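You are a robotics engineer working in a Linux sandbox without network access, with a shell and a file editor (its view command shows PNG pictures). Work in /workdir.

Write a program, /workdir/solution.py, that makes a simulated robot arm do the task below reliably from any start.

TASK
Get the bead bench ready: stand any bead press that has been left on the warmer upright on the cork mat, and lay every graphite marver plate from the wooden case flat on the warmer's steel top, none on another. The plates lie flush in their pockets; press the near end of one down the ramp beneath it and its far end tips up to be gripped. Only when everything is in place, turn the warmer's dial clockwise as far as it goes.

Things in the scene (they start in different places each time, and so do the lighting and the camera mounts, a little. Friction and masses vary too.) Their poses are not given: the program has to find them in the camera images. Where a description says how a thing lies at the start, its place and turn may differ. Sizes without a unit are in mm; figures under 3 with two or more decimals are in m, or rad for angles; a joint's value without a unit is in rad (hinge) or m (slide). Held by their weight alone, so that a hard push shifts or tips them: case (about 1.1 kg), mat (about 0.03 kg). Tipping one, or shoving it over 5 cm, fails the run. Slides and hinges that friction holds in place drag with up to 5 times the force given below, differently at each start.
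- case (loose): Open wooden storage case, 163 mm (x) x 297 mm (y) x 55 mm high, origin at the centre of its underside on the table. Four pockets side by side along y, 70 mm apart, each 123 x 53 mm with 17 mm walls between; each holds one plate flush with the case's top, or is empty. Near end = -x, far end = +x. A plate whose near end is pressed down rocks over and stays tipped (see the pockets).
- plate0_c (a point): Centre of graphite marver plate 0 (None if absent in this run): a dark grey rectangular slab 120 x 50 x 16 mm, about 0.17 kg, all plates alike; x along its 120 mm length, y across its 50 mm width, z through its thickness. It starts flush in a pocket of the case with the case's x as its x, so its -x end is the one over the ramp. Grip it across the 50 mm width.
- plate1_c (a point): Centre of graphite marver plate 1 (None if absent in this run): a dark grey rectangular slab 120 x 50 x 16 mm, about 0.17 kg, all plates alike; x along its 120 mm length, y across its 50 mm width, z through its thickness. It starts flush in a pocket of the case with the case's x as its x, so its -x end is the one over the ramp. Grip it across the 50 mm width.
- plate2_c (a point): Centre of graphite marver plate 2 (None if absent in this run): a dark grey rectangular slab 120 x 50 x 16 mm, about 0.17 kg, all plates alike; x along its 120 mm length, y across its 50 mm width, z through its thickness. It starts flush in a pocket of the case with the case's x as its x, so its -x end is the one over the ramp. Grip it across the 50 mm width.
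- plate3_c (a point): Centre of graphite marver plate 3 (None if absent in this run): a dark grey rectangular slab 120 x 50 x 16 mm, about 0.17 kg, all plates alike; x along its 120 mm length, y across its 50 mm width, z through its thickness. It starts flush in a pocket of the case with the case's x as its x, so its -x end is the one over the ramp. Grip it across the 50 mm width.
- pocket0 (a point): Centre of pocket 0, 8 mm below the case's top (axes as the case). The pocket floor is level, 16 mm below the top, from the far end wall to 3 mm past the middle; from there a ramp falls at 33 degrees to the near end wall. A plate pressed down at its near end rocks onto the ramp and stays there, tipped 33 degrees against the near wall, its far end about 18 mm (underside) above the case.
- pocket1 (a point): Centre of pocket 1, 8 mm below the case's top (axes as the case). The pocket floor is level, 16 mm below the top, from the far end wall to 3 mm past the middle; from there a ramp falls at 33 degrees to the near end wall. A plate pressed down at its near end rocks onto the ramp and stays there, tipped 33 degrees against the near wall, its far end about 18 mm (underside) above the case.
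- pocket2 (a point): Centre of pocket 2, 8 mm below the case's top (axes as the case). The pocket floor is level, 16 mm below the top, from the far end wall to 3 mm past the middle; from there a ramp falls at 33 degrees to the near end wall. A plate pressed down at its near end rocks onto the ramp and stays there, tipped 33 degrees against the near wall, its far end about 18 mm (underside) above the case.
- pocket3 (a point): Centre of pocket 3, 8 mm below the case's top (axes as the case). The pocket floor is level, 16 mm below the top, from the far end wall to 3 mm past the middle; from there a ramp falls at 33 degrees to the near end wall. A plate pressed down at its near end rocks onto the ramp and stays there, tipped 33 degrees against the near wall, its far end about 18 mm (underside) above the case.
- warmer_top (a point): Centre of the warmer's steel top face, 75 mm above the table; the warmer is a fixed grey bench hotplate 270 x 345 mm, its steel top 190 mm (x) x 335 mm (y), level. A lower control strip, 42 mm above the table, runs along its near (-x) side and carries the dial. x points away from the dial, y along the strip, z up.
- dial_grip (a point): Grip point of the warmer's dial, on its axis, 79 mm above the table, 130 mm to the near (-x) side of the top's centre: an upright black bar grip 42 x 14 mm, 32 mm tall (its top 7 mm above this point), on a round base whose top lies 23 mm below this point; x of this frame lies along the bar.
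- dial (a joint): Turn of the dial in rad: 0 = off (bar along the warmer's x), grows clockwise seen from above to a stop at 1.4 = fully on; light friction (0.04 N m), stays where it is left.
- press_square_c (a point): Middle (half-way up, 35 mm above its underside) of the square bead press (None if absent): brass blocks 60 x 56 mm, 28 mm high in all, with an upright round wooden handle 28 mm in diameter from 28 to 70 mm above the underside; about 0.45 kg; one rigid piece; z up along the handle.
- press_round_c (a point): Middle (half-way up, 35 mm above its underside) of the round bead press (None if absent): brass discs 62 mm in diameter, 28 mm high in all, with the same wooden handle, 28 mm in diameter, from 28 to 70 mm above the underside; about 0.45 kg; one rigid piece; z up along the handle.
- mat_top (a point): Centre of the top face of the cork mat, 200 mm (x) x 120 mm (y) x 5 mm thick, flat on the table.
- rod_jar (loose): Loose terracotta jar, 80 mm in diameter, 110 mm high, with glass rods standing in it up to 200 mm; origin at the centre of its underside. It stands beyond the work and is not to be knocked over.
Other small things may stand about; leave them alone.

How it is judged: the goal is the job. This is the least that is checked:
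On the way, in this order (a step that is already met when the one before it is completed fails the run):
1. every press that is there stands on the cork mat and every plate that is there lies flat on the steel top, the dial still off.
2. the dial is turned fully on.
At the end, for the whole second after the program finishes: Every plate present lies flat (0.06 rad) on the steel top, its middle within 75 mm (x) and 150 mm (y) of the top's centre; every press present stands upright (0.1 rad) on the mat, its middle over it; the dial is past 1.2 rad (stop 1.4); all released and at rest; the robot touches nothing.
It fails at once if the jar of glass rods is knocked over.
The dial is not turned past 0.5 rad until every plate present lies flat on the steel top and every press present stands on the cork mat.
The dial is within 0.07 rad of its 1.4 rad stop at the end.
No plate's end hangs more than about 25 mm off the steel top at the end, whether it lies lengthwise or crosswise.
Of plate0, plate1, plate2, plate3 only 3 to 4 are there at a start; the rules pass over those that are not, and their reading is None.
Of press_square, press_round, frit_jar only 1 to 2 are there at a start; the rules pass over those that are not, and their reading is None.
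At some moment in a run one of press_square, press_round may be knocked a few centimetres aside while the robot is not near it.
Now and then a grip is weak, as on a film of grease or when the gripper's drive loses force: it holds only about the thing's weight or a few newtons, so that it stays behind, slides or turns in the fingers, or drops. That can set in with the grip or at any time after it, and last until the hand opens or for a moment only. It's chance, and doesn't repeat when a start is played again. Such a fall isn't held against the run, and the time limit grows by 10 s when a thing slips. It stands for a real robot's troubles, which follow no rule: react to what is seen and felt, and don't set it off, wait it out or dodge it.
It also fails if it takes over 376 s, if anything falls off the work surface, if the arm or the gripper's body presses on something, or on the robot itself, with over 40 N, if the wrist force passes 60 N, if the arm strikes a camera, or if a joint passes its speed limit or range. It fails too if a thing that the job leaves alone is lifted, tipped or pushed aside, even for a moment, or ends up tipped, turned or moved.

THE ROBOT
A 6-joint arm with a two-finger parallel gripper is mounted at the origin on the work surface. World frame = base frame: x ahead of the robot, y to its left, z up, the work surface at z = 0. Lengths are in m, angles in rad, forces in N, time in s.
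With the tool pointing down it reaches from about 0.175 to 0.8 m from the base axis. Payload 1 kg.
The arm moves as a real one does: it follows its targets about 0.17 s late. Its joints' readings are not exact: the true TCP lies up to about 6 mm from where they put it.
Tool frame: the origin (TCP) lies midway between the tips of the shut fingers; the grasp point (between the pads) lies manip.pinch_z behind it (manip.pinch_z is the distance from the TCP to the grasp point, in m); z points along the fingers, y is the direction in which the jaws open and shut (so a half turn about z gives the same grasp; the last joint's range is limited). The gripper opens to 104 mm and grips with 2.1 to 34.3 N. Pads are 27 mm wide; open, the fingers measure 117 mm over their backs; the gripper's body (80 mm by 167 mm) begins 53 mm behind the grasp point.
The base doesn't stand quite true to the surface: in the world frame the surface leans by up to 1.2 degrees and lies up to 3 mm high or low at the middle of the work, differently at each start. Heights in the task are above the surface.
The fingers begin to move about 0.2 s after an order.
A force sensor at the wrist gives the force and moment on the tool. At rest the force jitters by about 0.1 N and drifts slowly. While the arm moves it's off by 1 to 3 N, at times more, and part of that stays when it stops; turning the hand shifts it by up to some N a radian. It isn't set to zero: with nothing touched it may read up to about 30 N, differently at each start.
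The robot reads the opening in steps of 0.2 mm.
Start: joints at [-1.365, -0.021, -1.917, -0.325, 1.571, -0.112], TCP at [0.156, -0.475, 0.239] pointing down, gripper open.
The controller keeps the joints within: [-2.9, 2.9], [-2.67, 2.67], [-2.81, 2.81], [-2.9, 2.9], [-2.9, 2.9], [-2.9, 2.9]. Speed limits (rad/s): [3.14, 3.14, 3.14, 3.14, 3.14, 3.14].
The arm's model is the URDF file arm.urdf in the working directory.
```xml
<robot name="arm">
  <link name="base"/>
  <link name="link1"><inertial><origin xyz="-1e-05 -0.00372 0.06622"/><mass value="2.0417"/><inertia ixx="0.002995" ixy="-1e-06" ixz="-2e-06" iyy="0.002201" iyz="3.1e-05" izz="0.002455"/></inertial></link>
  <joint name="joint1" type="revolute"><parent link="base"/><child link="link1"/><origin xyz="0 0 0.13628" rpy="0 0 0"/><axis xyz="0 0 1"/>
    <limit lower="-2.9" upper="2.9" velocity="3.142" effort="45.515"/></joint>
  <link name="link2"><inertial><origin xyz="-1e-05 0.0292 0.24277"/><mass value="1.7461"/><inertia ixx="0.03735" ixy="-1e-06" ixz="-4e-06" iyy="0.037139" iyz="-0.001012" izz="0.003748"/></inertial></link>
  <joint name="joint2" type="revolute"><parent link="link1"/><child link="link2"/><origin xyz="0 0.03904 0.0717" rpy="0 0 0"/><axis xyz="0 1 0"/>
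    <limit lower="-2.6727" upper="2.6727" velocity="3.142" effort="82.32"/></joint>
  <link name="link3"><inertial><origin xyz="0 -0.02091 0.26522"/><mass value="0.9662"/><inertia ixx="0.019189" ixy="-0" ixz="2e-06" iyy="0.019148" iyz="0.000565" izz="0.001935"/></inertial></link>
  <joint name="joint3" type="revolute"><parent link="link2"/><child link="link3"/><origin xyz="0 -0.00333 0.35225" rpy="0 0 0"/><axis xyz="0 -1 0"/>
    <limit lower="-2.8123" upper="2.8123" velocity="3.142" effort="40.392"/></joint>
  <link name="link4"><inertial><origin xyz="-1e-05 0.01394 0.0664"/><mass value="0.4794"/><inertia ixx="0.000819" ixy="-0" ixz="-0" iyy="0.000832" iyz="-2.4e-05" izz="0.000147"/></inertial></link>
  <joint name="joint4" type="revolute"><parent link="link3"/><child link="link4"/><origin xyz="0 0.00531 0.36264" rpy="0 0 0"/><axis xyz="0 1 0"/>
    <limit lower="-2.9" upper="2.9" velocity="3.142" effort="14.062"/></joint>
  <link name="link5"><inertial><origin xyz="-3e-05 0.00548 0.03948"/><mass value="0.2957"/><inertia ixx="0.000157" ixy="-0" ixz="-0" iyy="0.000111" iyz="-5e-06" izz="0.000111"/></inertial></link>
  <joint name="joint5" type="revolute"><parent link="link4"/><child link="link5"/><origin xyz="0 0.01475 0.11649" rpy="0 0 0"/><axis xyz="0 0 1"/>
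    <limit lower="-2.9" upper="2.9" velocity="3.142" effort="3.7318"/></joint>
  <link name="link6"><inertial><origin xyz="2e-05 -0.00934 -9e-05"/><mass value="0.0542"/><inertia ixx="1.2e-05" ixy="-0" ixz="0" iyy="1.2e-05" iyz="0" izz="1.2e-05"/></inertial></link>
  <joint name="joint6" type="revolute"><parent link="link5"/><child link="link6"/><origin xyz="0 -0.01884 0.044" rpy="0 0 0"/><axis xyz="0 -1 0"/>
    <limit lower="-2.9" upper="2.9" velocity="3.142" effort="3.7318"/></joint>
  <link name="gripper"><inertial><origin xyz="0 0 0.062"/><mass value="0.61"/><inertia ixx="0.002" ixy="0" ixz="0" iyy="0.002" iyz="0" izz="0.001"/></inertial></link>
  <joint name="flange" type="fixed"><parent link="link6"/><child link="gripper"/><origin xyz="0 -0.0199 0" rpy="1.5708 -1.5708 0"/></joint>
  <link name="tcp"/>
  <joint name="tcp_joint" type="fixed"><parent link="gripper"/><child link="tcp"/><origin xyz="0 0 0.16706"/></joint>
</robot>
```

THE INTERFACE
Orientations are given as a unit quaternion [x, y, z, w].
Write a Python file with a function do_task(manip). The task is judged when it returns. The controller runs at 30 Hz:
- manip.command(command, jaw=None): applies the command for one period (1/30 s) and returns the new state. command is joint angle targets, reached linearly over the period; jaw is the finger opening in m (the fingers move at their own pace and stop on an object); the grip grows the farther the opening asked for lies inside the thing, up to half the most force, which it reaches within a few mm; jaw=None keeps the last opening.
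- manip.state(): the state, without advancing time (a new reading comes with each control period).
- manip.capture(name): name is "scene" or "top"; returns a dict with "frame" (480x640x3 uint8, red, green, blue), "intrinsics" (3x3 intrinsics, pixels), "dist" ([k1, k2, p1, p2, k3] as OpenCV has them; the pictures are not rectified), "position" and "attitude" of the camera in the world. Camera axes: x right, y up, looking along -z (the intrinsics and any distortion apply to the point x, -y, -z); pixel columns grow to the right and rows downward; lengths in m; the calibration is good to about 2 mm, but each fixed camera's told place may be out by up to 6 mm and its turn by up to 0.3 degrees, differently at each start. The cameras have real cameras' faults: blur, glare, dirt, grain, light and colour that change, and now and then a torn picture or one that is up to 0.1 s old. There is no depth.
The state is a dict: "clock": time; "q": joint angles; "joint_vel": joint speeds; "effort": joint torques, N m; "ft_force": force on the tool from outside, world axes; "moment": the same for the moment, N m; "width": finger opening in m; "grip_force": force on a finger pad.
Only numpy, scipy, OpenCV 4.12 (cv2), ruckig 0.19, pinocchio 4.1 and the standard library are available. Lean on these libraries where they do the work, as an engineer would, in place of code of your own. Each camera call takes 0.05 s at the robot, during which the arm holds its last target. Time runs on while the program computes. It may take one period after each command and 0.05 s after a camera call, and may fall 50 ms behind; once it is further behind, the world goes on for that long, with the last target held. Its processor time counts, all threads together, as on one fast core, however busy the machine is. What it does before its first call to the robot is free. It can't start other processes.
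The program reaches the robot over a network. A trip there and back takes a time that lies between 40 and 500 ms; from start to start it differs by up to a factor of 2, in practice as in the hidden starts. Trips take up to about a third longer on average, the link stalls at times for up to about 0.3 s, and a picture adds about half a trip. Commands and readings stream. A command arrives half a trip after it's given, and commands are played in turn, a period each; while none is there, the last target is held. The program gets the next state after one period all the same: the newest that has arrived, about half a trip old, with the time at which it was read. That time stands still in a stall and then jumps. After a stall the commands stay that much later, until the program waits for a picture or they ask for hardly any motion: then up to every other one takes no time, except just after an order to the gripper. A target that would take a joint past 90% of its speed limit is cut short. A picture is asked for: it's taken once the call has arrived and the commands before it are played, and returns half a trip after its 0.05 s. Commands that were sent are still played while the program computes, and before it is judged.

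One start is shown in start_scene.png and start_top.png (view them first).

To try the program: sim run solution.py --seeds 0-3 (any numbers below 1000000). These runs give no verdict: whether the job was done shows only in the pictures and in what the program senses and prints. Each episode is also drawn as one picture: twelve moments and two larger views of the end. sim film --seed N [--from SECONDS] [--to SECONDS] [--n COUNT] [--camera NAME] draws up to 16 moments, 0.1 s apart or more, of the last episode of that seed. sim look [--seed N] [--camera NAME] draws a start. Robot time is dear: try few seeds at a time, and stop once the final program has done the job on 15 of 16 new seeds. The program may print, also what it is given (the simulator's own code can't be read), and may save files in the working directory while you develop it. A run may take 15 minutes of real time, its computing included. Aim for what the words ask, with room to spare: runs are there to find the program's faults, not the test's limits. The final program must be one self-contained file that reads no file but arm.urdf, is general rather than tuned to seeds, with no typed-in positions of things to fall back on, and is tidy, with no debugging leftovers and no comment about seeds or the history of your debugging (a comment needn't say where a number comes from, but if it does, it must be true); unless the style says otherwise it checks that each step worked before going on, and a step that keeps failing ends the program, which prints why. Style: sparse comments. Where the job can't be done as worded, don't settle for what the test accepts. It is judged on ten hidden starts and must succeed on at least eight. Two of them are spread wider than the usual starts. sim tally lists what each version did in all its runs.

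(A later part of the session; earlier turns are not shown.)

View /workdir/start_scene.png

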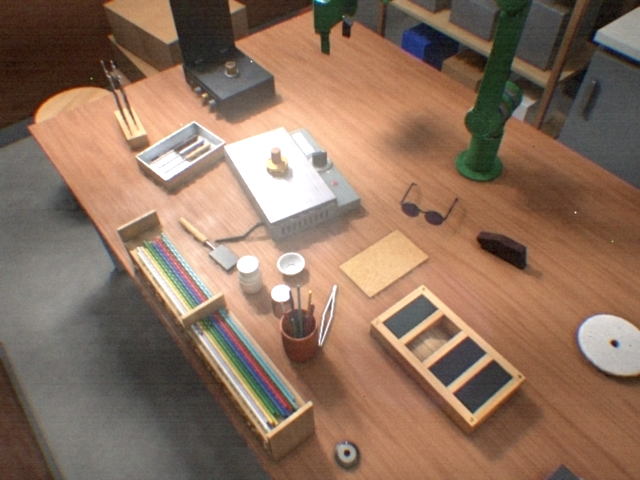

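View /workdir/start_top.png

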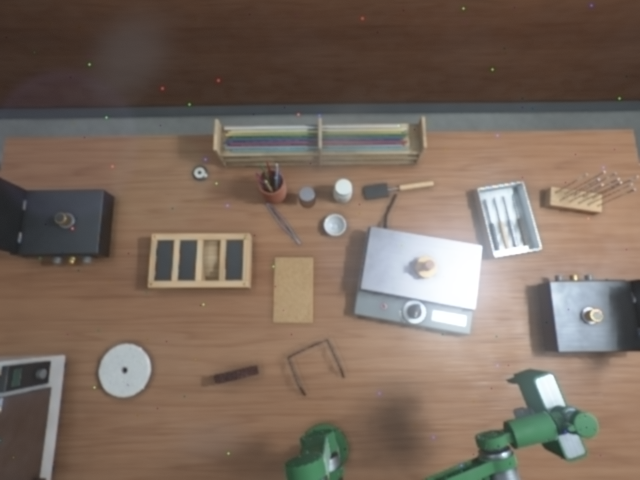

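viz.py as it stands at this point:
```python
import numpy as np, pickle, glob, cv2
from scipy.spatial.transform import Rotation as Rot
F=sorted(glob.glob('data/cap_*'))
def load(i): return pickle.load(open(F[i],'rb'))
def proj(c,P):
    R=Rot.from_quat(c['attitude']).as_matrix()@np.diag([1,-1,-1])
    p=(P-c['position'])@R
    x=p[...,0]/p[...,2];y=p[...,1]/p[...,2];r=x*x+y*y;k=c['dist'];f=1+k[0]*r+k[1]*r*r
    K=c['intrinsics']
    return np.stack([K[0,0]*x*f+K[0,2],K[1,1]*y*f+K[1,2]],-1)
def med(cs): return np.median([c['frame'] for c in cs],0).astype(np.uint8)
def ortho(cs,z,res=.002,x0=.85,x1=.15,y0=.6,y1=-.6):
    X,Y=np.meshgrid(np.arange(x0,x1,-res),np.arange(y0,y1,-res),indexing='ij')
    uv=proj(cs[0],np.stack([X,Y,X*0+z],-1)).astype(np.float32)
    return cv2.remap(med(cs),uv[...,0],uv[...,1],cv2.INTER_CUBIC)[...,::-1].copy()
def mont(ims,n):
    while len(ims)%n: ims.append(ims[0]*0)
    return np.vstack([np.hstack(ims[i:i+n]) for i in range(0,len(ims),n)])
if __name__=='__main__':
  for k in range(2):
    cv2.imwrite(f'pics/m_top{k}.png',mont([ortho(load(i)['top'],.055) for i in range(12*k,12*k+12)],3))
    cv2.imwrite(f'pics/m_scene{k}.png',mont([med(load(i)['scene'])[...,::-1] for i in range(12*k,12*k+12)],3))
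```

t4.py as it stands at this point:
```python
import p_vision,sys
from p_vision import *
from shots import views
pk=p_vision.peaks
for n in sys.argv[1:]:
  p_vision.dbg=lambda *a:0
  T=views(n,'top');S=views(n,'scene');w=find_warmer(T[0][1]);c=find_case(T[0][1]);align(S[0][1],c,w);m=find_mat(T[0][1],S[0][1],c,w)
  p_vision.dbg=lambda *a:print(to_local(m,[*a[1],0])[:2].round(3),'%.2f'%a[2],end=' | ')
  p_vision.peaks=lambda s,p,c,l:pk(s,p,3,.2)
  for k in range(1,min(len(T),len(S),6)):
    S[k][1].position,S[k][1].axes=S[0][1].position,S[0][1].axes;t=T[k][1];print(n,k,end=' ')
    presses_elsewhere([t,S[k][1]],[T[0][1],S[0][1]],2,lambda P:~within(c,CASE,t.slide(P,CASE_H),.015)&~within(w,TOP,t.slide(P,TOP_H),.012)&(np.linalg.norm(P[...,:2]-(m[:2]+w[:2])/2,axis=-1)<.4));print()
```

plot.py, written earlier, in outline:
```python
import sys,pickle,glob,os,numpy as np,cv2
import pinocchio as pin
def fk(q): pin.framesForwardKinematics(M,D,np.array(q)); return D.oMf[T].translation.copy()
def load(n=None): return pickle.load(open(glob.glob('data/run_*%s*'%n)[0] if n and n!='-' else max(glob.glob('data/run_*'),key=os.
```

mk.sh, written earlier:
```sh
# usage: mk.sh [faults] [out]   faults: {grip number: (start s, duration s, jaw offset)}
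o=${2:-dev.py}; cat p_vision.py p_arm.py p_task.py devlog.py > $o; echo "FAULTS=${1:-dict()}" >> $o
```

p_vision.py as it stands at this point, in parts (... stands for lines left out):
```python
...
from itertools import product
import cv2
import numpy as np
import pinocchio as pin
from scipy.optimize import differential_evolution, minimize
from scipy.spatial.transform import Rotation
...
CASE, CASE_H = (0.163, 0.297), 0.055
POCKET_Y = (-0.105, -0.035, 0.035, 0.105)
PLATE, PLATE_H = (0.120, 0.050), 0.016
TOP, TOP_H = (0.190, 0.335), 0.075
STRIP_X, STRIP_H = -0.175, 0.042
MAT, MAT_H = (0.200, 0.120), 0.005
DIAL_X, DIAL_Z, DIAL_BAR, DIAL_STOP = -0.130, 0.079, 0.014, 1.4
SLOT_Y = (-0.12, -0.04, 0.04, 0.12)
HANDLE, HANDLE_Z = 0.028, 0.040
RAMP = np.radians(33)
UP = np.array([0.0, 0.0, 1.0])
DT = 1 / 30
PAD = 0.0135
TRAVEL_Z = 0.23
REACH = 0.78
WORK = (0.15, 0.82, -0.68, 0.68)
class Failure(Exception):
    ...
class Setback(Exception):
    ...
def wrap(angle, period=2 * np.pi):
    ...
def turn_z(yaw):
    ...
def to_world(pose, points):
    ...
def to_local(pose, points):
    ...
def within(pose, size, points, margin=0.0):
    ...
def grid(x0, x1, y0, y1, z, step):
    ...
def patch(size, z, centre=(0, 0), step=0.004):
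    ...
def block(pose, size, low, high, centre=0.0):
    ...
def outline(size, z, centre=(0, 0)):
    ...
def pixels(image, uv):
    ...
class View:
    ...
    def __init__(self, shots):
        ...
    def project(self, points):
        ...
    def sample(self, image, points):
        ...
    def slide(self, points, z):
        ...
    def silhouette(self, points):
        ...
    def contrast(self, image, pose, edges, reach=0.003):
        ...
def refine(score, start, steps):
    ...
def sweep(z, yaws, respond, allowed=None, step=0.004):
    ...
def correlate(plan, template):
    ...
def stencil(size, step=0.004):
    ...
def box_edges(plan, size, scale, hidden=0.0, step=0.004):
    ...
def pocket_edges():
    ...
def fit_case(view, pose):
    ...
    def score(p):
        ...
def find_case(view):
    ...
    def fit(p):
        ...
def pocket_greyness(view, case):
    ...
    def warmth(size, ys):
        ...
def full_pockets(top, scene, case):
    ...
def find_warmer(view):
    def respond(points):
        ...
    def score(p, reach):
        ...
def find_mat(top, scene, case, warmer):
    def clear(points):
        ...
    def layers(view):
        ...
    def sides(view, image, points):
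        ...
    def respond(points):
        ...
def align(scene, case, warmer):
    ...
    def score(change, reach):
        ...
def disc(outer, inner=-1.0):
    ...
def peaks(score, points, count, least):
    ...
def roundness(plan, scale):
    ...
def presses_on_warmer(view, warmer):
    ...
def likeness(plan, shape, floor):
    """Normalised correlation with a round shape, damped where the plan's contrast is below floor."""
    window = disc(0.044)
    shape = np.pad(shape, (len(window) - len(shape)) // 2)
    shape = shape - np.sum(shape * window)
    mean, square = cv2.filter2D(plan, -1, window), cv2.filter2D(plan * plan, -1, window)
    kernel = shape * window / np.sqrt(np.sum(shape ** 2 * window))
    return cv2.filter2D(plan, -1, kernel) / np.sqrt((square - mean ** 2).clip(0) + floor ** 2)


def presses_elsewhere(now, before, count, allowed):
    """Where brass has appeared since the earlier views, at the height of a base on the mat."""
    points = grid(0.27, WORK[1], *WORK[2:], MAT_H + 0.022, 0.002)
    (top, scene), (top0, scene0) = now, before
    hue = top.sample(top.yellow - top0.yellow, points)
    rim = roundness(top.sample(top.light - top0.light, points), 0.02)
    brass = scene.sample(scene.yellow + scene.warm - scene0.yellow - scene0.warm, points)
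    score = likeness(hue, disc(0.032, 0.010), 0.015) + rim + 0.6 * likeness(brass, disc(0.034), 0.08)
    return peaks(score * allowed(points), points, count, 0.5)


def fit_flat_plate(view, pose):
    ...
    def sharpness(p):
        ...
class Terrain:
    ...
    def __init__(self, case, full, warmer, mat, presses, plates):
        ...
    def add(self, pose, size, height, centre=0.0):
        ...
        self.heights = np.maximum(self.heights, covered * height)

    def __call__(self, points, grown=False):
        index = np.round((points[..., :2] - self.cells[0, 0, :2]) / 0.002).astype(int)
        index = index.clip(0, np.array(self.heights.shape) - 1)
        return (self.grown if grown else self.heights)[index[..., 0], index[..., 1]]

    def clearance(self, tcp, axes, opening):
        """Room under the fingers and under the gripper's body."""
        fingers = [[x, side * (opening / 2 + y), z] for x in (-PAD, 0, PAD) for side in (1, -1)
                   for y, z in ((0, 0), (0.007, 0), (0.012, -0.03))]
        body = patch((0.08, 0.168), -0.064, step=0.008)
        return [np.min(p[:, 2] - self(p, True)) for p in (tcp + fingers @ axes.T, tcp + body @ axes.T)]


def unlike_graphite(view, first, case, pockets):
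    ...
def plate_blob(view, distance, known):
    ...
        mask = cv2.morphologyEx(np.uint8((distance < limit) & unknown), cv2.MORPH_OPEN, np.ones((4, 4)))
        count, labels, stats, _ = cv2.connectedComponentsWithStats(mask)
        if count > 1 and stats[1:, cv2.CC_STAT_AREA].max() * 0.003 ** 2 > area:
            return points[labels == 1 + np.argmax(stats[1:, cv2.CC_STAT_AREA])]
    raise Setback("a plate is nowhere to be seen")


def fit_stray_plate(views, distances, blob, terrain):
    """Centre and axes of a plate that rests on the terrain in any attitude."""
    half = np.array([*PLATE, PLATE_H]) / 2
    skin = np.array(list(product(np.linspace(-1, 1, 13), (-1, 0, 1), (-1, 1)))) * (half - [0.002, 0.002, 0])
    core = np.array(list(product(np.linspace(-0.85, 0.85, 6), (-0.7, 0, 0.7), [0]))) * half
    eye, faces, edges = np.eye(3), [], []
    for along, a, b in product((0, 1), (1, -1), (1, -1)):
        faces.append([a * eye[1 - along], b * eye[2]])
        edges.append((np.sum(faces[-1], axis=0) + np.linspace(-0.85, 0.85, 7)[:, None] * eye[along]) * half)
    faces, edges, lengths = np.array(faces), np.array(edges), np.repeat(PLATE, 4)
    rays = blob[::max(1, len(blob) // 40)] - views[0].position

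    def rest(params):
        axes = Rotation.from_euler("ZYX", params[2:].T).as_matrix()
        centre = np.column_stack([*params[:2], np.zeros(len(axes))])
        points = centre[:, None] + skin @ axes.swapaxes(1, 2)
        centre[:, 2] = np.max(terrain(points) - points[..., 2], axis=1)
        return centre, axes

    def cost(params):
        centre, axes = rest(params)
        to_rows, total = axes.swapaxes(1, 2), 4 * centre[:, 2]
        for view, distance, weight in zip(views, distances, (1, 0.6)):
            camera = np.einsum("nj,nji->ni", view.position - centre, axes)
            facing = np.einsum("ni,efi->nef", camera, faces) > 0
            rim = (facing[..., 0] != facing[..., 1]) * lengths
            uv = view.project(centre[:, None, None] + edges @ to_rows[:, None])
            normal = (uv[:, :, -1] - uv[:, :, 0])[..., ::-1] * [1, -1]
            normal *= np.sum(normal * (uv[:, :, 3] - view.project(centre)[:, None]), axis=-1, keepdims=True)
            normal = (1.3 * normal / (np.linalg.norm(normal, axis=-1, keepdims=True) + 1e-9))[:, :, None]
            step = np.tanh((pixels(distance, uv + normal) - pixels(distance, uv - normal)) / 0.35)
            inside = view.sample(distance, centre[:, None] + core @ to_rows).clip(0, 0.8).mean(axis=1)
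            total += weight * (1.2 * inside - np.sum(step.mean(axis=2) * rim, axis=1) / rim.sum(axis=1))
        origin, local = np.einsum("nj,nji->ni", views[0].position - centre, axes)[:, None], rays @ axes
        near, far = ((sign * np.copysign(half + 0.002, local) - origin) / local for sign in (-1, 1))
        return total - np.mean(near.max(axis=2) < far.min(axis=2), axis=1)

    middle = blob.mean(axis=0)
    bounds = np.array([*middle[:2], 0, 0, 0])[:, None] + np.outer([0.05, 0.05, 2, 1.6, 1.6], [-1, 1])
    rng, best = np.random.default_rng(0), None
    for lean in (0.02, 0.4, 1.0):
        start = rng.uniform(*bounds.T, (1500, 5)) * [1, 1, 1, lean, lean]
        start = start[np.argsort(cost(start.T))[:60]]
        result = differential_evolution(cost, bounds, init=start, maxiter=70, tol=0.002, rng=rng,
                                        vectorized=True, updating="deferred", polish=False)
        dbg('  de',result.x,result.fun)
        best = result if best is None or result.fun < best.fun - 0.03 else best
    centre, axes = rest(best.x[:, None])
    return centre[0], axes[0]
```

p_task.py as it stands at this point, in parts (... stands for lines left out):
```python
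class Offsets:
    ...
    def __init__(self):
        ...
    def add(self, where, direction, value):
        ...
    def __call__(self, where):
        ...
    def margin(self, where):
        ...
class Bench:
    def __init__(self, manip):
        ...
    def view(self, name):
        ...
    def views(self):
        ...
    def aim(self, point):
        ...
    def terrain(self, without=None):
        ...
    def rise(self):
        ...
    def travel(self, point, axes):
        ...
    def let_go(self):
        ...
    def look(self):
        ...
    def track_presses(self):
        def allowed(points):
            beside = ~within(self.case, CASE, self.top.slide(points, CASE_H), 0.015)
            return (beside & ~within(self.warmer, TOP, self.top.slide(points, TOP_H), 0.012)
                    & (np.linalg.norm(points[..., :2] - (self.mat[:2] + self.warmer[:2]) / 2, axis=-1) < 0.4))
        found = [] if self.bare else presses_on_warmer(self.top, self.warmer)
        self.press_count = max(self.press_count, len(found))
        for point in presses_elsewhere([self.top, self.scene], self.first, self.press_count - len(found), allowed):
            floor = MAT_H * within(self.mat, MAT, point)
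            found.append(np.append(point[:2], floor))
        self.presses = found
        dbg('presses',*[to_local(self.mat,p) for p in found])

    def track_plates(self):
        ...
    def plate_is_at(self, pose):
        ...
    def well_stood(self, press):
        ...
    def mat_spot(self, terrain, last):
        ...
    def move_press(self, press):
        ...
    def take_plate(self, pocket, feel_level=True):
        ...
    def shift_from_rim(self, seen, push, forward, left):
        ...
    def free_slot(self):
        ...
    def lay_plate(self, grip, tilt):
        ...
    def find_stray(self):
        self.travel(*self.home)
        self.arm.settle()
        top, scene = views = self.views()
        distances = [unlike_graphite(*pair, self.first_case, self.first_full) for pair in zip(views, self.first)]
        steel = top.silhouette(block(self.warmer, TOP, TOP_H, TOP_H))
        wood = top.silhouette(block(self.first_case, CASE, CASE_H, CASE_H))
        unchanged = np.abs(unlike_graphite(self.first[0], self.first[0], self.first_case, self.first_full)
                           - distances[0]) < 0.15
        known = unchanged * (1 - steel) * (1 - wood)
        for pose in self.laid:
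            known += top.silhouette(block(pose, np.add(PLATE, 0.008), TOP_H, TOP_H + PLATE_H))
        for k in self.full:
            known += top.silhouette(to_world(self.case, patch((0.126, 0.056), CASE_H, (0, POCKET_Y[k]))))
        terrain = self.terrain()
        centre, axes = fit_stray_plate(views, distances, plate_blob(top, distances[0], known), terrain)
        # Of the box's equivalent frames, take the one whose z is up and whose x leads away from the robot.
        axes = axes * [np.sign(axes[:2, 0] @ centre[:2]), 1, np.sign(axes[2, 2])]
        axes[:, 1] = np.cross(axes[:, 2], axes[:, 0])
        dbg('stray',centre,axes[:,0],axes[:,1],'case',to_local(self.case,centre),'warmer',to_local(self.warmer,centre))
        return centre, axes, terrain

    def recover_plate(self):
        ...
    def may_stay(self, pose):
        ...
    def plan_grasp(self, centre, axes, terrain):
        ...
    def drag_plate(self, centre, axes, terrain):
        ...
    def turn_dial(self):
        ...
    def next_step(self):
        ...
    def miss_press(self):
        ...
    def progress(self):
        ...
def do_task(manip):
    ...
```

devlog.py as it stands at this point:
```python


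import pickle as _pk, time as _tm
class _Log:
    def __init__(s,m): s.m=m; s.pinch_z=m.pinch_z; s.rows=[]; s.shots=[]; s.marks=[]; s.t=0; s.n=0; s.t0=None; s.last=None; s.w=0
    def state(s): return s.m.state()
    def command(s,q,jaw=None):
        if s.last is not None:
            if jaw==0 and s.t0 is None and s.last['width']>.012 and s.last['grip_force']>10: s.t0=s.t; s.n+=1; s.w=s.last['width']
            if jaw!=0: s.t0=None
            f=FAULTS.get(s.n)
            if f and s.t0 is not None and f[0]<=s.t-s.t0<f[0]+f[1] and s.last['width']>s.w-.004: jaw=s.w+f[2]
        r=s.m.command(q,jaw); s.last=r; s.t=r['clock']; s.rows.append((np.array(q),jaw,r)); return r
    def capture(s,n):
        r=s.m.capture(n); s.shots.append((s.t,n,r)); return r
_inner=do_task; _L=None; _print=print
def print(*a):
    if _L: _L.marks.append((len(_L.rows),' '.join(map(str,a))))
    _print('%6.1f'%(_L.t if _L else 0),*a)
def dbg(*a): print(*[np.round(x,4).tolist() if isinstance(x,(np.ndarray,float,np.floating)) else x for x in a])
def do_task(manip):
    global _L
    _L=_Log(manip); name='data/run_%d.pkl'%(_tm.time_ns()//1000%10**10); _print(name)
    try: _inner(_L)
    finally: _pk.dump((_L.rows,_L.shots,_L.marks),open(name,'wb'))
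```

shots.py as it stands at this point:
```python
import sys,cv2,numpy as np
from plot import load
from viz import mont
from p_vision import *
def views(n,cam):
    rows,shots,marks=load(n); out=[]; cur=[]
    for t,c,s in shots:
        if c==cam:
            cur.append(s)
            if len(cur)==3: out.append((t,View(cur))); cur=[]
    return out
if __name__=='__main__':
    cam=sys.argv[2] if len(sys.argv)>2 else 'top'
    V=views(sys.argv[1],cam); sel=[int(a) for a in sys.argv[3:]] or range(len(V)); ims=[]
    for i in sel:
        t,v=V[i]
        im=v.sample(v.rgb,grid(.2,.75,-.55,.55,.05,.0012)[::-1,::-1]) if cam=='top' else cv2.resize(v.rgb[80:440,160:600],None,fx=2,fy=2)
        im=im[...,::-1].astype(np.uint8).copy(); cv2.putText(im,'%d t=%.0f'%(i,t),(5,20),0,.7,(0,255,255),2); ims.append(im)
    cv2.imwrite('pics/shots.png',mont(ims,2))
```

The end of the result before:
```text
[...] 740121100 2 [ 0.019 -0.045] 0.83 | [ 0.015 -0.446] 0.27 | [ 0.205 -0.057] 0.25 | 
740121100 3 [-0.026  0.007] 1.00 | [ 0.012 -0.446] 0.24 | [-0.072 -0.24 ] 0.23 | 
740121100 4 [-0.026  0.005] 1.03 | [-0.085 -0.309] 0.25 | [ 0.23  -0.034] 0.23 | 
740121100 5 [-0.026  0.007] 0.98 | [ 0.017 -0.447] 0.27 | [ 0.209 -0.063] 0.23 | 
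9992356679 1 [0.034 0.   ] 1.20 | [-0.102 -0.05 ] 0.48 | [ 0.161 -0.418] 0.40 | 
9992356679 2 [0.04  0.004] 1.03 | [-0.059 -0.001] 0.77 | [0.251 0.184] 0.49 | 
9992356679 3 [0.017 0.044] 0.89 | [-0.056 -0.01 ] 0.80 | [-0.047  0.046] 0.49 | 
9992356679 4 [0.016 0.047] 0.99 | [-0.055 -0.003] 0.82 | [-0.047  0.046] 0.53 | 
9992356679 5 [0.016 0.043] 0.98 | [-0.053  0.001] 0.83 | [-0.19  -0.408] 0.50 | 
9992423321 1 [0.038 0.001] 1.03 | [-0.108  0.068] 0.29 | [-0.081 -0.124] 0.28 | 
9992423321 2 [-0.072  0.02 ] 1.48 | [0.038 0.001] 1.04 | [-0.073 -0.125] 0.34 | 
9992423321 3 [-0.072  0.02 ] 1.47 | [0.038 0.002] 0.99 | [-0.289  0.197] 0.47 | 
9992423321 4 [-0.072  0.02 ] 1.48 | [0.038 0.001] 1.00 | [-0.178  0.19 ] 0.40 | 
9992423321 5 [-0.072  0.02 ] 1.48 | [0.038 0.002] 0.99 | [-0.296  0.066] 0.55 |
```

```bash
cd /workdir; cat > t5.py <<'E'
import p_vision,sys
from p_vision import *
from shots import views
p_vision.dbg=lambda *a:0
ims=[]
for n,k,g in[('1090071238',1,(-.015,0)),('1090071238',2,(-.042,-.029)),('740121100',1,(-.015,0)),('740121100',3,(-.027,0)),('740121100',2,(.02,-.045)),('9992356679',2,(.03,0)),('9992356679',2,(-.055,0)),('9992356679',3,(.017,.044)),('9992423321',2,(.035,0)),('9992423321',2,(-.072,.02))]:
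  T=views(n,'top');S=views(n,'scene');w=find_warmer(T[0][1]);c=find_case(T[0][1]);align(S[0][1],c,w);m=find_mat(T[0][1],S[0][1],c,w)
  S[k][1].position,S[k][1].axes=S[0][1].position,S[0][1].axes
  top,top0,scene,scene0=T[k][1],T[0][1],S[k][1],S[0][1];g=to_world(m,[*g,0]);P=grid(g[0]-.08,g[0]+.081,g[1]-.08,g[1]+.081,.027,.002)
  hue = top.sample(top.yellow - top0.yellow, P);rim = roundness(top.sample(top.light - top0.light, P), 0.02)
  brass = scene.sample(scene.yellow + scene.warm - scene0.yellow - scene0.warm, P)
  A=likeness(hue, disc(0.032, 0.010), 0.015);A2=likeness(hue, disc(0.033), 0.015);B=likeness(brass, disc(0.034), 0.08);A3=likeness(hue+top.sample(top.warm-top0.warm,P), disc(0.034), 0.03)
  near=np.linalg.norm(P[...,:2]-g[:2],axis=-1)<.02;print(n,k,end=' ')
  for sc in(A,A2,A3,rim,B,A2+rim+.6*B): p=peaks(sc*near,P,1,0)[0];print(((p-g)[:2]*1e3).round().astype(int),'%.2f'%(sc*near).max(),end='   ')
  print()
  im=cv2.resize(top.sample(top.rgb,P)[...,::-1].astype(np.uint8),None,fx=4,fy=4,interpolation=cv2.INTER_CUBIC);cv2.circle(im,(162,162),62,(255,0,0));ims.append(im[:320,:320])
from viz import mont
cv2.imwrite('pics/z3.png',mont(ims,5))
E
python t5.py
```

View /workdir/pics/z3.png

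```text
1090071238 1 [1 7] 0.55   [-1  7] 0.43   [-2  7] 0.49   [11 10] 0.30   [ 6 13] 0.57   [ 3 13] 0.90   
1090071238 2 [-1 -6] 0.50   [-4 -9] 0.38   [-6 -9] 0.44   [-4  3] 0.38   [6 3] 0.67   [0 0] 0.95   
740121100 1 [ 3 -2] 0.45   [-6 -1] 0.43   [-3  9] 0.47   [ 1 11] 0.39   [12 11] 0.53   [-1 10] 0.92   
740121100 3 [-1 -1] 0.55   [-4 -5] 0.52   [-6 11] 0.56   [  2 -12] 0.36   [ 7 14] 0.70   [-1  9] 0.96   
740121100 2 [-12  -3] 0.50   [-12  -1] 0.38   [-10   1] 0.45   [2 0] 0.41   [ 1 16] 0.43   [1 1] 0.81   
9992356679 2 [13  4] 0.42   [14  5] 0.36   [16  5] 0.37   [3 0] 0.71   [11 11] 0.56   [10  7] 0.93   
9992356679 2 [-6 -4] 0.44   [-8 -2] 0.51   [-9  4] 0.49   [6 7] 0.41   [ 7 15] 0.41   [-7  1] 0.84   
9992356679 3 [ 3 -4] 0.29   [-11   8] 0.35   [-8 12] 0.39   [ -5 -12] 0.55   [3 5] 0.54   [-2  6] 0.88   
9992423321 2 [-3 -4] 0.45   [-11  -3] 0.49   [-13   2] 0.44   [ 3 -1] 0.39   [6 8] 0.58   [0 4] 0.98   
9992423321 2 [0 0] 0.70   [-3 -1] 0.71   [-5  1] 0.60   [0 1] 0.49   [ 8 -5] 0.56   [0 0] 1.48
```

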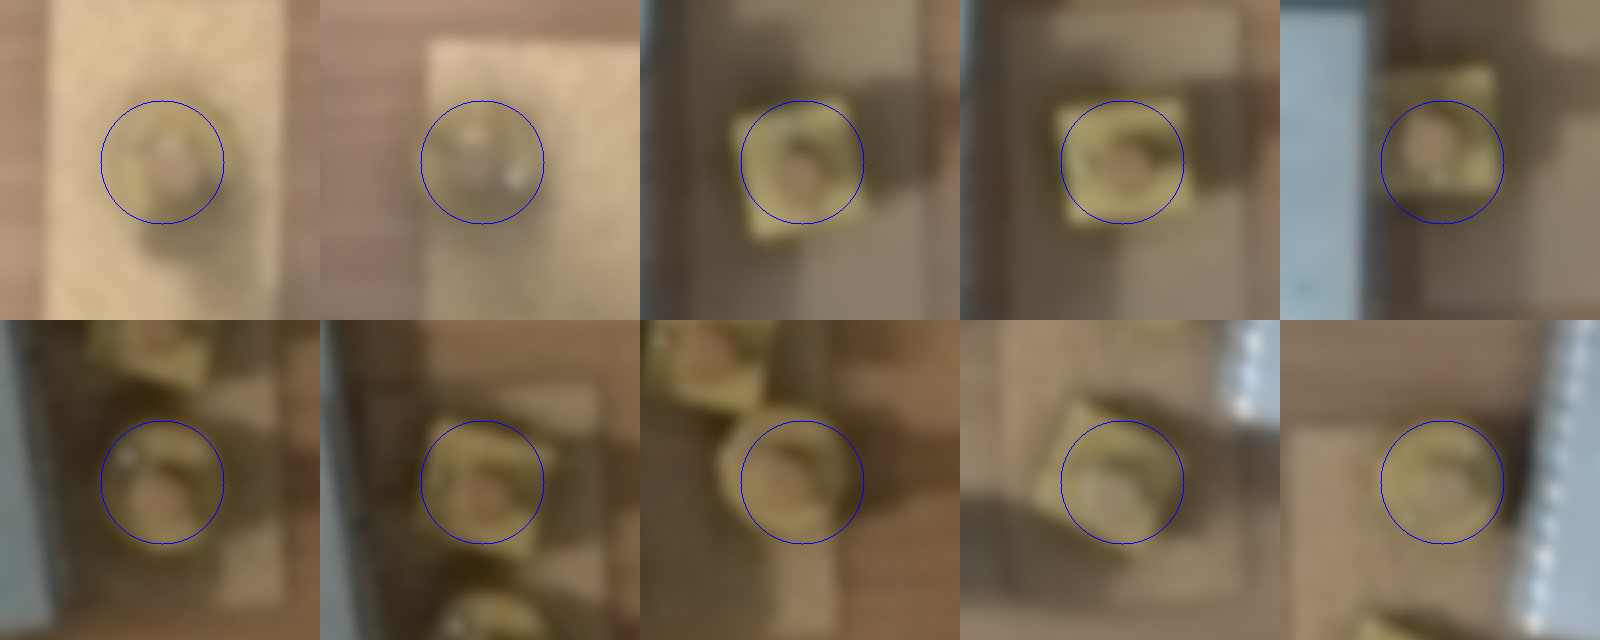

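```bash
cd /workdir; sed -i 's/window = disc(0.044)/window = disc(0.052)/' p_vision.py; sed -i 's/A=likeness(hue, disc(0.032, 0.010), 0.015);A2=likeness(hue, disc(0.033), 0.015);B=likeness(brass, disc(0.034), 0.08)/A=likeness(hue, disc(0.036, 0.010), 0.015);A2=likeness(hue, disc(0.037), 0.015);B=likeness(brass, disc(0.038), 0.08)/; s/P), disc(0.034), 0.03/P), disc(0.038), 0.03/; s/A2+rim+.6\*B/A+.5*rim+.3*B/' t5.py; python t5.py
```

```text
1090071238 1 [1 6] 0.69   [-1  6] 0.59   [-1  6] 0.62   [11 10] 0.30   [ 4 11] 0.66   [3 9] 0.92   
1090071238 2 [-1 -5] 0.61   [-3 -7] 0.51   [-5 -7] 0.52   [-4  3] 0.38   [4 1] 0.73   [ 0 -3] 0.93   
740121100 1 [ 3 -2] 0.71   [ 1 -3] 0.70   [ 0 -3] 0.67   [ 1 11] 0.39   [12  8] 0.63   [ 5 -1] 0.96   
740121100 3 [0 0] 0.75   [-2 -1] 0.74   [-2 -1] 0.67   [  2 -12] 0.36   [ 7 12] 0.76   [0 2] 1.03   
740121100 2 [-13  -2] 0.73   [-13  -1] 0.68   [-14   0] 0.68   [2 0] 0.41   [-1  6] 0.55   [-10   0] 0.90   
9992356679 2 [12  3] 0.46   [12  6] 0.40   [16  8] 0.35   [3 0] 0.71   [12  9] 0.57   [8 3] 0.81   
9992356679 2 [ 6 -2] 0.53   [ 2 -1] 0.53   [-12  -5] 0.45   [6 7] 0.41   [13 11] 0.62   [6 1] 0.81   
9992356679 3 [ -9 -12] 0.41   [-10 -11] 0.42   [-5 13] 0.34   [ -5 -12] 0.55   [4 4] 0.54   [ -5 -10] 0.74   
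9992423321 2 [ 0 -5] 0.72   [-2 -5] 0.72   [-3 -3] 0.60   [ 3 -1] 0.39   [5 6] 0.64   [ 1 -3] 1.06   
9992423321 2 [0 0] 0.83   [-1  0] 0.84   [-2  0] 0.79   [0 1] 0.49   [ 6 -4] 0.54   [0 0] 1.23
```

```bash
cd /workdir; python - <<'E'
s=open('p_vision.py').read()
s=s.replace("likeness(hue, disc(0.032, 0.010), 0.015) + rim + 0.6 * likeness(brass, disc(0.034), 0.08)","likeness(hue, disc(0.036, 0.010), 0.015) + 0.6 * rim + 0.25 * likeness(brass, disc(0.038), 0.08)").replace("points, count, 0.5)","points, count, 0.42)")
open('p_vision.py','w').write(s)
s=open('p_task.py').read()
a=s.index("        def allowed(points):\n            beside"); b=s.index("        found = [] if self.bare")
s=s[:a]+'''        def likely(points):
            beside = ~within(self.case, CASE, self.top.slide(points, CASE_H), 0.015)
            beside &= ~within(self.warmer, TOP, self.top.slide(points, TOP_H), 0.012)
            return beside * np.interp(np.linalg.norm(points[..., :2] - self.mat[:2], axis=-1), [0.12, 0.45], [1, 0.5])
'''+s[b:]
s=s.replace("self.press_count - len(found), allowed)","self.press_count - len(found), likely)")
open('p_task.py','w').write(s)
E
sed -i 's/allowed(points), points, count, 0.42/likely(points), points, count, 0.42/; s/def presses_elsewhere(now, before, count, allowed)/def presses_elsewhere(now, before, count, likely)/' p_vision.py
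python t4.py 1090071238 9992356679 9992423321;  sh mk.sh '{2:(2.0,.5,.004),4:(4.6,.5,.004),6:(0,9,.0001),8:(5.0,.5,.004)}'; sim run dev.py --seeds 1 | grep -v -e ' peak '
```

```text
1090071238 1 [-0.012  0.009] 0.90 | 
1090071238 2 [-0.042 -0.031] 0.92 | [ 0.208 -0.001] 0.51 | [-0.036  0.087] 0.28 | 
1090071238 3 [-0.042 -0.032] 0.92 | [ 0.208 -0.001] 0.49 | [-0.032  0.085] 0.28 | 
1090071238 4 [-0.042 -0.031] 0.91 | [ 0.208 -0.001] 0.48 | [-0.038  0.085] 0.26 | 
1090071238 5 [-0.042 -0.031] 0.91 | [ 0.207 -0.   ] 0.48 | [ 0.234 -0.085] 0.23 | 
9992356679 1 [ 0.033 -0.   ] 1.10 | [-0.101 -0.049] 0.46 | [ 0.157 -0.417] 0.44 | 
9992356679 2 [0.036 0.001] 0.86 | [-0.05   0.001] 0.82 | [0.251 0.187] 0.46 | 
9992356679 3 [-0.051  0.001] 0.81 | [0.011 0.034] 0.78 | [-0.219 -0.008] 0.43 | 
9992356679 4 [-0.053  0.001] 0.85 | [0.013 0.038] 0.82 | [-0.22  -0.023] 0.40 | 
9992356679 5 [0.012 0.035] 0.90 | [-0.051  0.003] 0.89 | [ 0.092 -0.5  ] 0.41 | 
9992423321 1 [ 0.035 -0.004] 1.07 | [-0.014  0.498] 0.29 | [-0.291  0.154] 0.26 | 
9992423321 2 [-0.072  0.02 ] 1.25 | [ 0.036 -0.004] 1.07 | [-0.18   0.182] 0.28 | 
9992423321 3 [-0.072  0.02 ] 1.25 | [ 0.035 -0.004] 1.04 | [-0.18   0.184] 0.30 | 
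9992423321 4 [-0.072  0.02 ] 1.25 | [ 0.035 -0.004] 1.04 | [-0.178  0.191] 0.34 | 
9992423321 5 [-0.072  0.02 ] 1.26 | [ 0.035 -0.003] 1.04 | [-0.288  0.241] 0.34 | 
seed 1: stopped at 135.29 s: the program stopped with an error, or used up its computing time (135.29 s, 5.09 s of it while the program computed)
  peaks (forces smoothed over 0.04 s; joint_speed as a share of its limit): {'wrist_N': 17.45, 'joint_speed': 0.5}
  printed:
    Traceback (most recent call last):
      File "/workdir/dev.py", line 1130, in do_task
        finally: _pk.dump((_L.rows,_L.shots,_L.marks),open(name,'wb'))
                 ~~~~~~~~^^^^^^^^^^^^^^^^^^^^^^^^^^^^^^^^^^^^^^^^^^^^^
    OSError: [Errno 27] File too large
    data/run_1385795132.pkl
       0.0 align [-0.009, 0.0056, 0.001, 0.0002, -0.0024, -0.0009] 1.2668
       0.0 pockets [0.9847000241279602, 1.0068999528884888, -0.03840000182390213, 1.0] [0.9794999957084656, 1.0016000270843506, -0.7591000199317932, 1.0]
       0.0 [0.4133, -0.2977, -0.2923] [0.5113, 0.2769, -0.0469] [0.474, -0.004, 0.0] [0, 1, 3]
      12.2 grip 0.0276 17.1507 [-0.0897, -0.507, 0.1127, -0.07, 0.025, -0.0005]
      12.9 weight 3.6935
      18.9 press down [0.0012, -0.0, -0.0003] 0.0276
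      22.6 presses [-0.0121, 0.0094, 0.005]
      32.3 level 0.0042 x 0.0078 tilt 0.576
      36.4 recentre 2.6858 0.0071
      38.4 grip 0.0501 17.0207 [0.375, -0.4516, -0.3332, -0.0241, -0.0128, -0.003]
      39.4 lift [-0.0272, 0.0924, -1.6156, 0.0298, 0.0934, 0.0001]
      41.5 moving a plate: the plate was dropped
      43.9 presses [-0.0429, -0.0319, 0.005]
      47.3   de [0.4451, -0.1963, -0.2831, -0.0465, 0.4672] -2.1275
      47.3   de [0.4452, -0.1965, -0.2884, -0.0235, 0.4539] -2.1281
      47.3   de [0.4454, -0.1964, -0.2808, -0.0178, 0.4445] -2.1291
      47.3 stray [0.4451, -0.1963, 0.0565] [0.9592, -0.279, 0.0465] [0.2293, 0.8632, 0.4499] case [0.0002, 0.1047, 0.0565] warmer [-0.0439, -0.4758, 0.0565]
      47.3 plan 0 None 0.0466 0.4666
      52.4 drag [0.0172, 0.0416, 0.0]
      61.7 presses [-0.0426, -0.0317, 0.005]
      65.1   de [0.448, -0.1964, -0.3085, -0.0093, 0.483] -2.1192
      65.1   de [0.448, -0.1964, -0.2894, -0.0126, 0.4424] -2.1186
      65.1   de [0.4481, -0.196, -0.2976, -0.009, 0.4595] -2.1191
      65.1 stray [0.448, -0.1964, 0.0568] [0.9527, -0.3036, 0.0093] [0.2648, 0.8451, 0.4644] case [0.0008, 0.105, 0.0568] warmer [-0.041, -0.4758, 0.0568]
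      65.1 plan 0 None 0.0093 0.483
      70.2 drag [0.0172, 0.0416, 0.0]
      79.7 presses [-0.0428, -0.0315, 0.005]
      83.2   de [0.4491, -0.1968, -0.3039, -0.0418, 0.468] -2.1265
      83.2   de [0.4496, -0.1967, -0.3081, -0.0204, 0.4622] -2.1261
      83.2   de [0.4492, -0.1969, -0.2999, -0.0239, 0.4834] -2.1268
      83.2 stray [0.4491, -0.1968, 0.0565] [0.9533, -0.299, 0.0418] [0.2491, 0.8572, 0.4507] case [0.0006, 0.1049, 0.0565] warmer [-0.0399, -0.4761, 0.0565]
      83.2 plan 0 None 0.0418 0.4675
      88.3 drag [0.0172, 0.0416, 0.0]
      97.7 presses [-0.0428, -0.0316, 0.005]
     101.2   de [0.4497, -0.1971, -0.3091, -0.0191, 0.4477] -2.1342
     101.2   de [0.4501, -0.197, -0.3013, -0.0233, 0.4716] -2.1345
     101.2   de [0.45, -0.197, -0.3147, -0.0133, 0.4726] -2.1346
     101.2 stray [0.4497, -0.1971, 0.0562] [0.9524, -0.3042, 0.0191] [0.2664, 0.8612, 0.4328] case [0.0005, 0.1049, 0.0562] warmer [-0.0392, -0.4763, 0.0562]
     101.2 plan 0 None 0.0191 0.4476
     106.3 drag [0.0172, 0.0416, 0.0]
     115.6 presses [-0.0427, -0.0316, 0.005]
     119.0   de [0.4515, -0.197, -0.3212, -0.0105, 0.4753] -2.1377
     119.0   de [0.4512, -0.197, -0.313, -0.0114, 0.4685] -2.1389
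     119.0   de [0.4512, -0.197, -0.3138, -0.0203, 0.445] -2.1389
     119.0 stray [0.4515, -0.197, 0.0566] [0.9488, -0.3157, 0.0105] [0.2762, 0.8452, 0.4576] case [0.0009, 0.1055, 0.0566] warmer [-0.0375, -0.4762, 0.0566]
     119.0 plan 0 None 0.0105 0.4753
     124.3 drag [0.0172, 0.0416, 0.0]
     133.7 presses [-0.0429, -0.0315, 0.005]
     133.7 Stopped: recovering a plate keeps failing: it had no lasting effect
seed 1 drawn, picture: /workdir/pics/film_31_1.png
1 run
```

```bash
cd /workdir; rm -f data/run_1385795132.pkl; python - <<'E'
s=open('p_vision.py').read()
a=s.index("def fit_stray_plate")
s=s[:a]+'''def fit_stray_plate(views, distances, blob, terrain, guesses):
    """Centre and axes of a plate resting on the terrain; poses are (x, y, yaw, pitch, roll)."""
    half = np.array([*PLATE, PLATE_H]) / 2
    skin = np.array(list(product(np.linspace(-1, 1, 13), (-1, 0, 1), (-1, 1)))) * (half - [0.002, 0.002, 0])
    face = np.array(list(product(np.linspace(-0.85, 0.85, 6), (-0.7, 0, 0.7), [1]))) * half
    eye, normals, edges = np.eye(3), [], []
    for along, a, b in product((0, 1), (1, -1), (1, -1)):
        normals.append([a * eye[1 - along], b * eye[2]])
        edges.append((np.sum(normals[-1], axis=0) + np.linspace(-0.85, 0.85, 5)[:, None] * eye[along]) * half)
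    normals, edges, lengths = np.array(normals), np.array(edges), np.repeat(PLATE, 4) / (10 * sum(PLATE))
    rays = blob[::max(1, len(blob) // 40)] - views[0].position

    def rest(poses):
        axes = Rotation.from_euler("ZYX", poses[2:].T).as_matrix()
        centre = np.column_stack([*poses[:2], np.zeros(len(axes))])
        points = centre[:, None] + skin @ axes.swapaxes(1, 2)
        centre[:, 2] = np.max(terrain(points) - points[..., 2], axis=1)
        return centre, axes

    def mismatch(view, distance, centre, axes):
        camera = np.einsum("nj,nji->ni", view.position - centre, axes)
        facing = np.einsum("ni,efi->nef", camera, normals) > 0
        points = centre[:, None, None] + edges @ axes.swapaxes(1, 2)[:, None]
        weights = ((facing[..., 0] != facing[..., 1]) * lengths)[..., None] * terrain.shows(points, view)
        uv = view.project(points)
        out = (uv[:, :, -1] - uv[:, :, 0])[..., ::-1] * [1, -1]
        out *= np.sum(out * (uv[:, :, 2] - view.project(centre)[:, None]), axis=-1, keepdims=True)
        out = (1.3 * out / (np.linalg.norm(out, axis=-1, keepdims=True) + 1e-9))[:, :, None]
        step = np.tanh((pixels(distance, uv + out) - pixels(distance, uv - out)) / 0.35)
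        rim = (np.sum(step * weights, axis=(1, 2)) + 0.05) / (weights.sum(axis=(1, 2)) + 0.1)
        points = centre[:, None] + face * np.sign(camera)[:, None] @ axes.swapaxes(1, 2)
        shown = terrain.shows(points, view)
        colour = (np.sum(view.sample(distance, points).clip(0, 0.8) * shown, axis=1) + 0.6) / (shown.sum(axis=1) + 2)
        return 1.2 * colour - rim

    def cost(poses):
        centre, axes = rest(poses)
        origin, local = np.einsum("nj,nji->ni", views[0].position - centre, axes)[:, None], rays @ axes
        near, far = ((sign * np.copysign(half + 0.002, local) - origin) / local for sign in (-1, 1))
        covered = np.mean(near.max(axis=2) < far.min(axis=2), axis=1)
        above, aslant = (mismatch(*pair, centre, axes) for pair in zip(views, distances))
        return above + 0.6 * aslant - covered + 4 * centre[:, 2]

    middle = np.array([*blob.mean(axis=0)[:2], 0, 0, 0])
    bounds = middle[:, None] + np.outer([0.05, 0.05, 2, 1.6, 1.6], [-1, 1])
    rng, best = np.random.default_rng(0), None
    for lean in (0.02, 0.4, 1.0):
        start = rng.uniform(*bounds.T, (1500, 5)) * [1, 1, 1, lean, lean]
        start = np.vstack([start, guesses]).clip(*bounds.T)
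        result = differential_evolution(cost, bounds, init=start[np.argsort(cost(start.T))[:60]], maxiter=70,
                                        tol=0.002, rng=rng, vectorized=True, updating="deferred", polish=False)
        dbg('  de',result.x,result.fun)
        best = result if best is None or result.fun < best.fun - 0.03 else best
    centre, axes = rest(best.x[:, None])
    return centre[0], axes[0]
'''
s=s.replace('''    def clearance(self''','''    def shows(self, points, view):
        ray = view.position - points.reshape(-1, 3).mean(axis=0)
        way = points + np.multiply.outer([0.006, 0.014, 0.03, 0.06], ray / ray[2]).reshape(4, *[1] * (points.ndim - 1), 3)
        return np.all(self(way) < way[..., 2] + 0.001, axis=0)

    def clearance(self''')
open('p_vision.py','w').write(s)
s=open('p_task.py').read()
s=s.replace('''        centre, axes = fit_stray_plate(views, distances, plate_blob(top, distances[0], known), terrain)
''','''        pocketed = [[*to_world(self.case, [x, y, 0])[:2], self.case[2], pitch, 0]
                    for y in POCKET_Y for x, pitch in ((0, 0), (-0.005, -RAMP))]
        centre, axes = fit_stray_plate(views, distances, plate_blob(top, distances[0], known), terrain, pocketed)
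''')
open('p_task.py','w').write(s)
s=open('devlog.py').read()
s=s.replace("s.shots.append((s.t,n,r))","s.shots.append((s.t,n,dict(r,frame=cv2.imencode('.jpg',r['frame'],[1,98,cv2.IMWRITE_JPEG_SAMPLING_FACTOR,cv2.IMWRITE_JPEG_SAMPLING_FACTOR_444])[1])))")
s=s.replace("np.round(x,4).tolist()","np.round(np.float64(x),4).tolist()")
open('devlog.py','w').write(s)
s=open('shots.py').read()
s=s.replace("cur.append(s)","cur.append(s if s['frame'].ndim==3 else dict(s,frame=cv2.imdecode(s['frame'],1)))")
open('shots.py','w').write(s)
E
cat > t6.py <<'E'
# replay a stray search: t6.py run view "full pockets" "laid slots"
import sys,time,numpy as np,cv2
from shots import views
from plot import load
G={'dbg':lambda *a:print(*[np.round(np.float64(x),4).tolist() if isinstance(x,(np.ndarray,float,np.floating)) else x for x in a])}
exec(''.join(open(f).read() for f in('p_vision.py','p_arm.py','p_task.py')),G);globals().update({k:v for k,v in G.items() if k[0]!='_'})
n,k=sys.argv[1],int(sys.argv[2]);T=views(n,'top');S=views(n,'scene')
for _,v in T+S: v.__class__=View
class M:
    pinch_z=.0115
    def state(s): return load(n)[0][0][2]
idx=[0]
Bench.view=lambda s,name:(T if name=='top' else S)[idx[0]][1]
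Bench.travel=lambda *a:0;Arm.settle=lambda s:0
b=Bench(M());idx[0]=k;b.full=eval(sys.argv[3]);b.bare=b.first;b.top,b.scene=b.views();b.track_presses()
b.laid=[fit_flat_plate(b.top,np.append(to_world(b.warmer,[0,y,0])[:2],b.warmer[2]))[0] for y in eval(sys.argv[4])]
t=time.time();c,A,ter=b.find_stray();print(time.time()-t); b.plan_grasp(c,A,ter)
ims=[]
for v,f in zip((b.top,b.scene),b.first):
    u0=np.round(v.project(c)).astype(int)-60
    for src in(v.rgb[...,::-1],cv2.cvtColor(unlike_graphite(v,f,b.first_case,b.first_full).clip(0,1)*255,8)):
        im=cv2.resize(np.uint8(src[u0[1]:u0[1]+120,u0[0]:u0[0]+120]),None,fx=4,fy=4,interpolation=cv2.INTER_CUBIC)
        C=np.array(list(product((-1,1),repeat=3)));uv=((v.project(c+C*[.06,.025,.008]@A.T)-u0+.5)*4).astype(int)
        for i in range(8):
            for j in range(i):
                if (C[i]!=C[j]).sum()==1: cv2.line(im,tuple(map(int,uv[i])),tuple(map(int,uv[j])),(0,0,255))
        ims.append(im)
cv2.imwrite('pics/z3.png',np.hstack(ims))
E
python t6.py 1090071238 3 [0,1] []
```

View /workdir/pics/z3.png

```text
align [-0.009, 0.0056, 0.001, 0.0002, -0.0024, -0.0009] 1.2668
pockets [0.9847, 1.0069, -0.0384, 1.0] [0.9795, 1.0016, -0.7591, 1.0]
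peak [0.4757, 0.2195] 0.8484
[0.4133, -0.2977, -0.2923] [0.5113, 0.2769, -0.0469] [0.474, -0.004, 0.0] [0, 1, 3]
peak [0.4316, -0.0356] 0.9249
presses [-0.0424, -0.0316, 0.005]
  de [0.446, -0.1958, -0.2762, -0.0245, 0.1183] -1.9708
  de [0.4458, -0.1942, -0.2823, 0.0003, 0.1876] -1.9723
  de [0.4456, -0.1943, -0.2814, -0.0124, 0.1748] -1.972
stray [0.446, -0.1958, 0.0497] [0.9618, -0.2726, 0.0245] [0.268, 0.9562, 0.118] case [0.002, 0.1071, 0.0497] warmer [-0.043, -0.4752, 0.0497]
1.0286142826080322
plan 0 None 0.0245 0.1182
```

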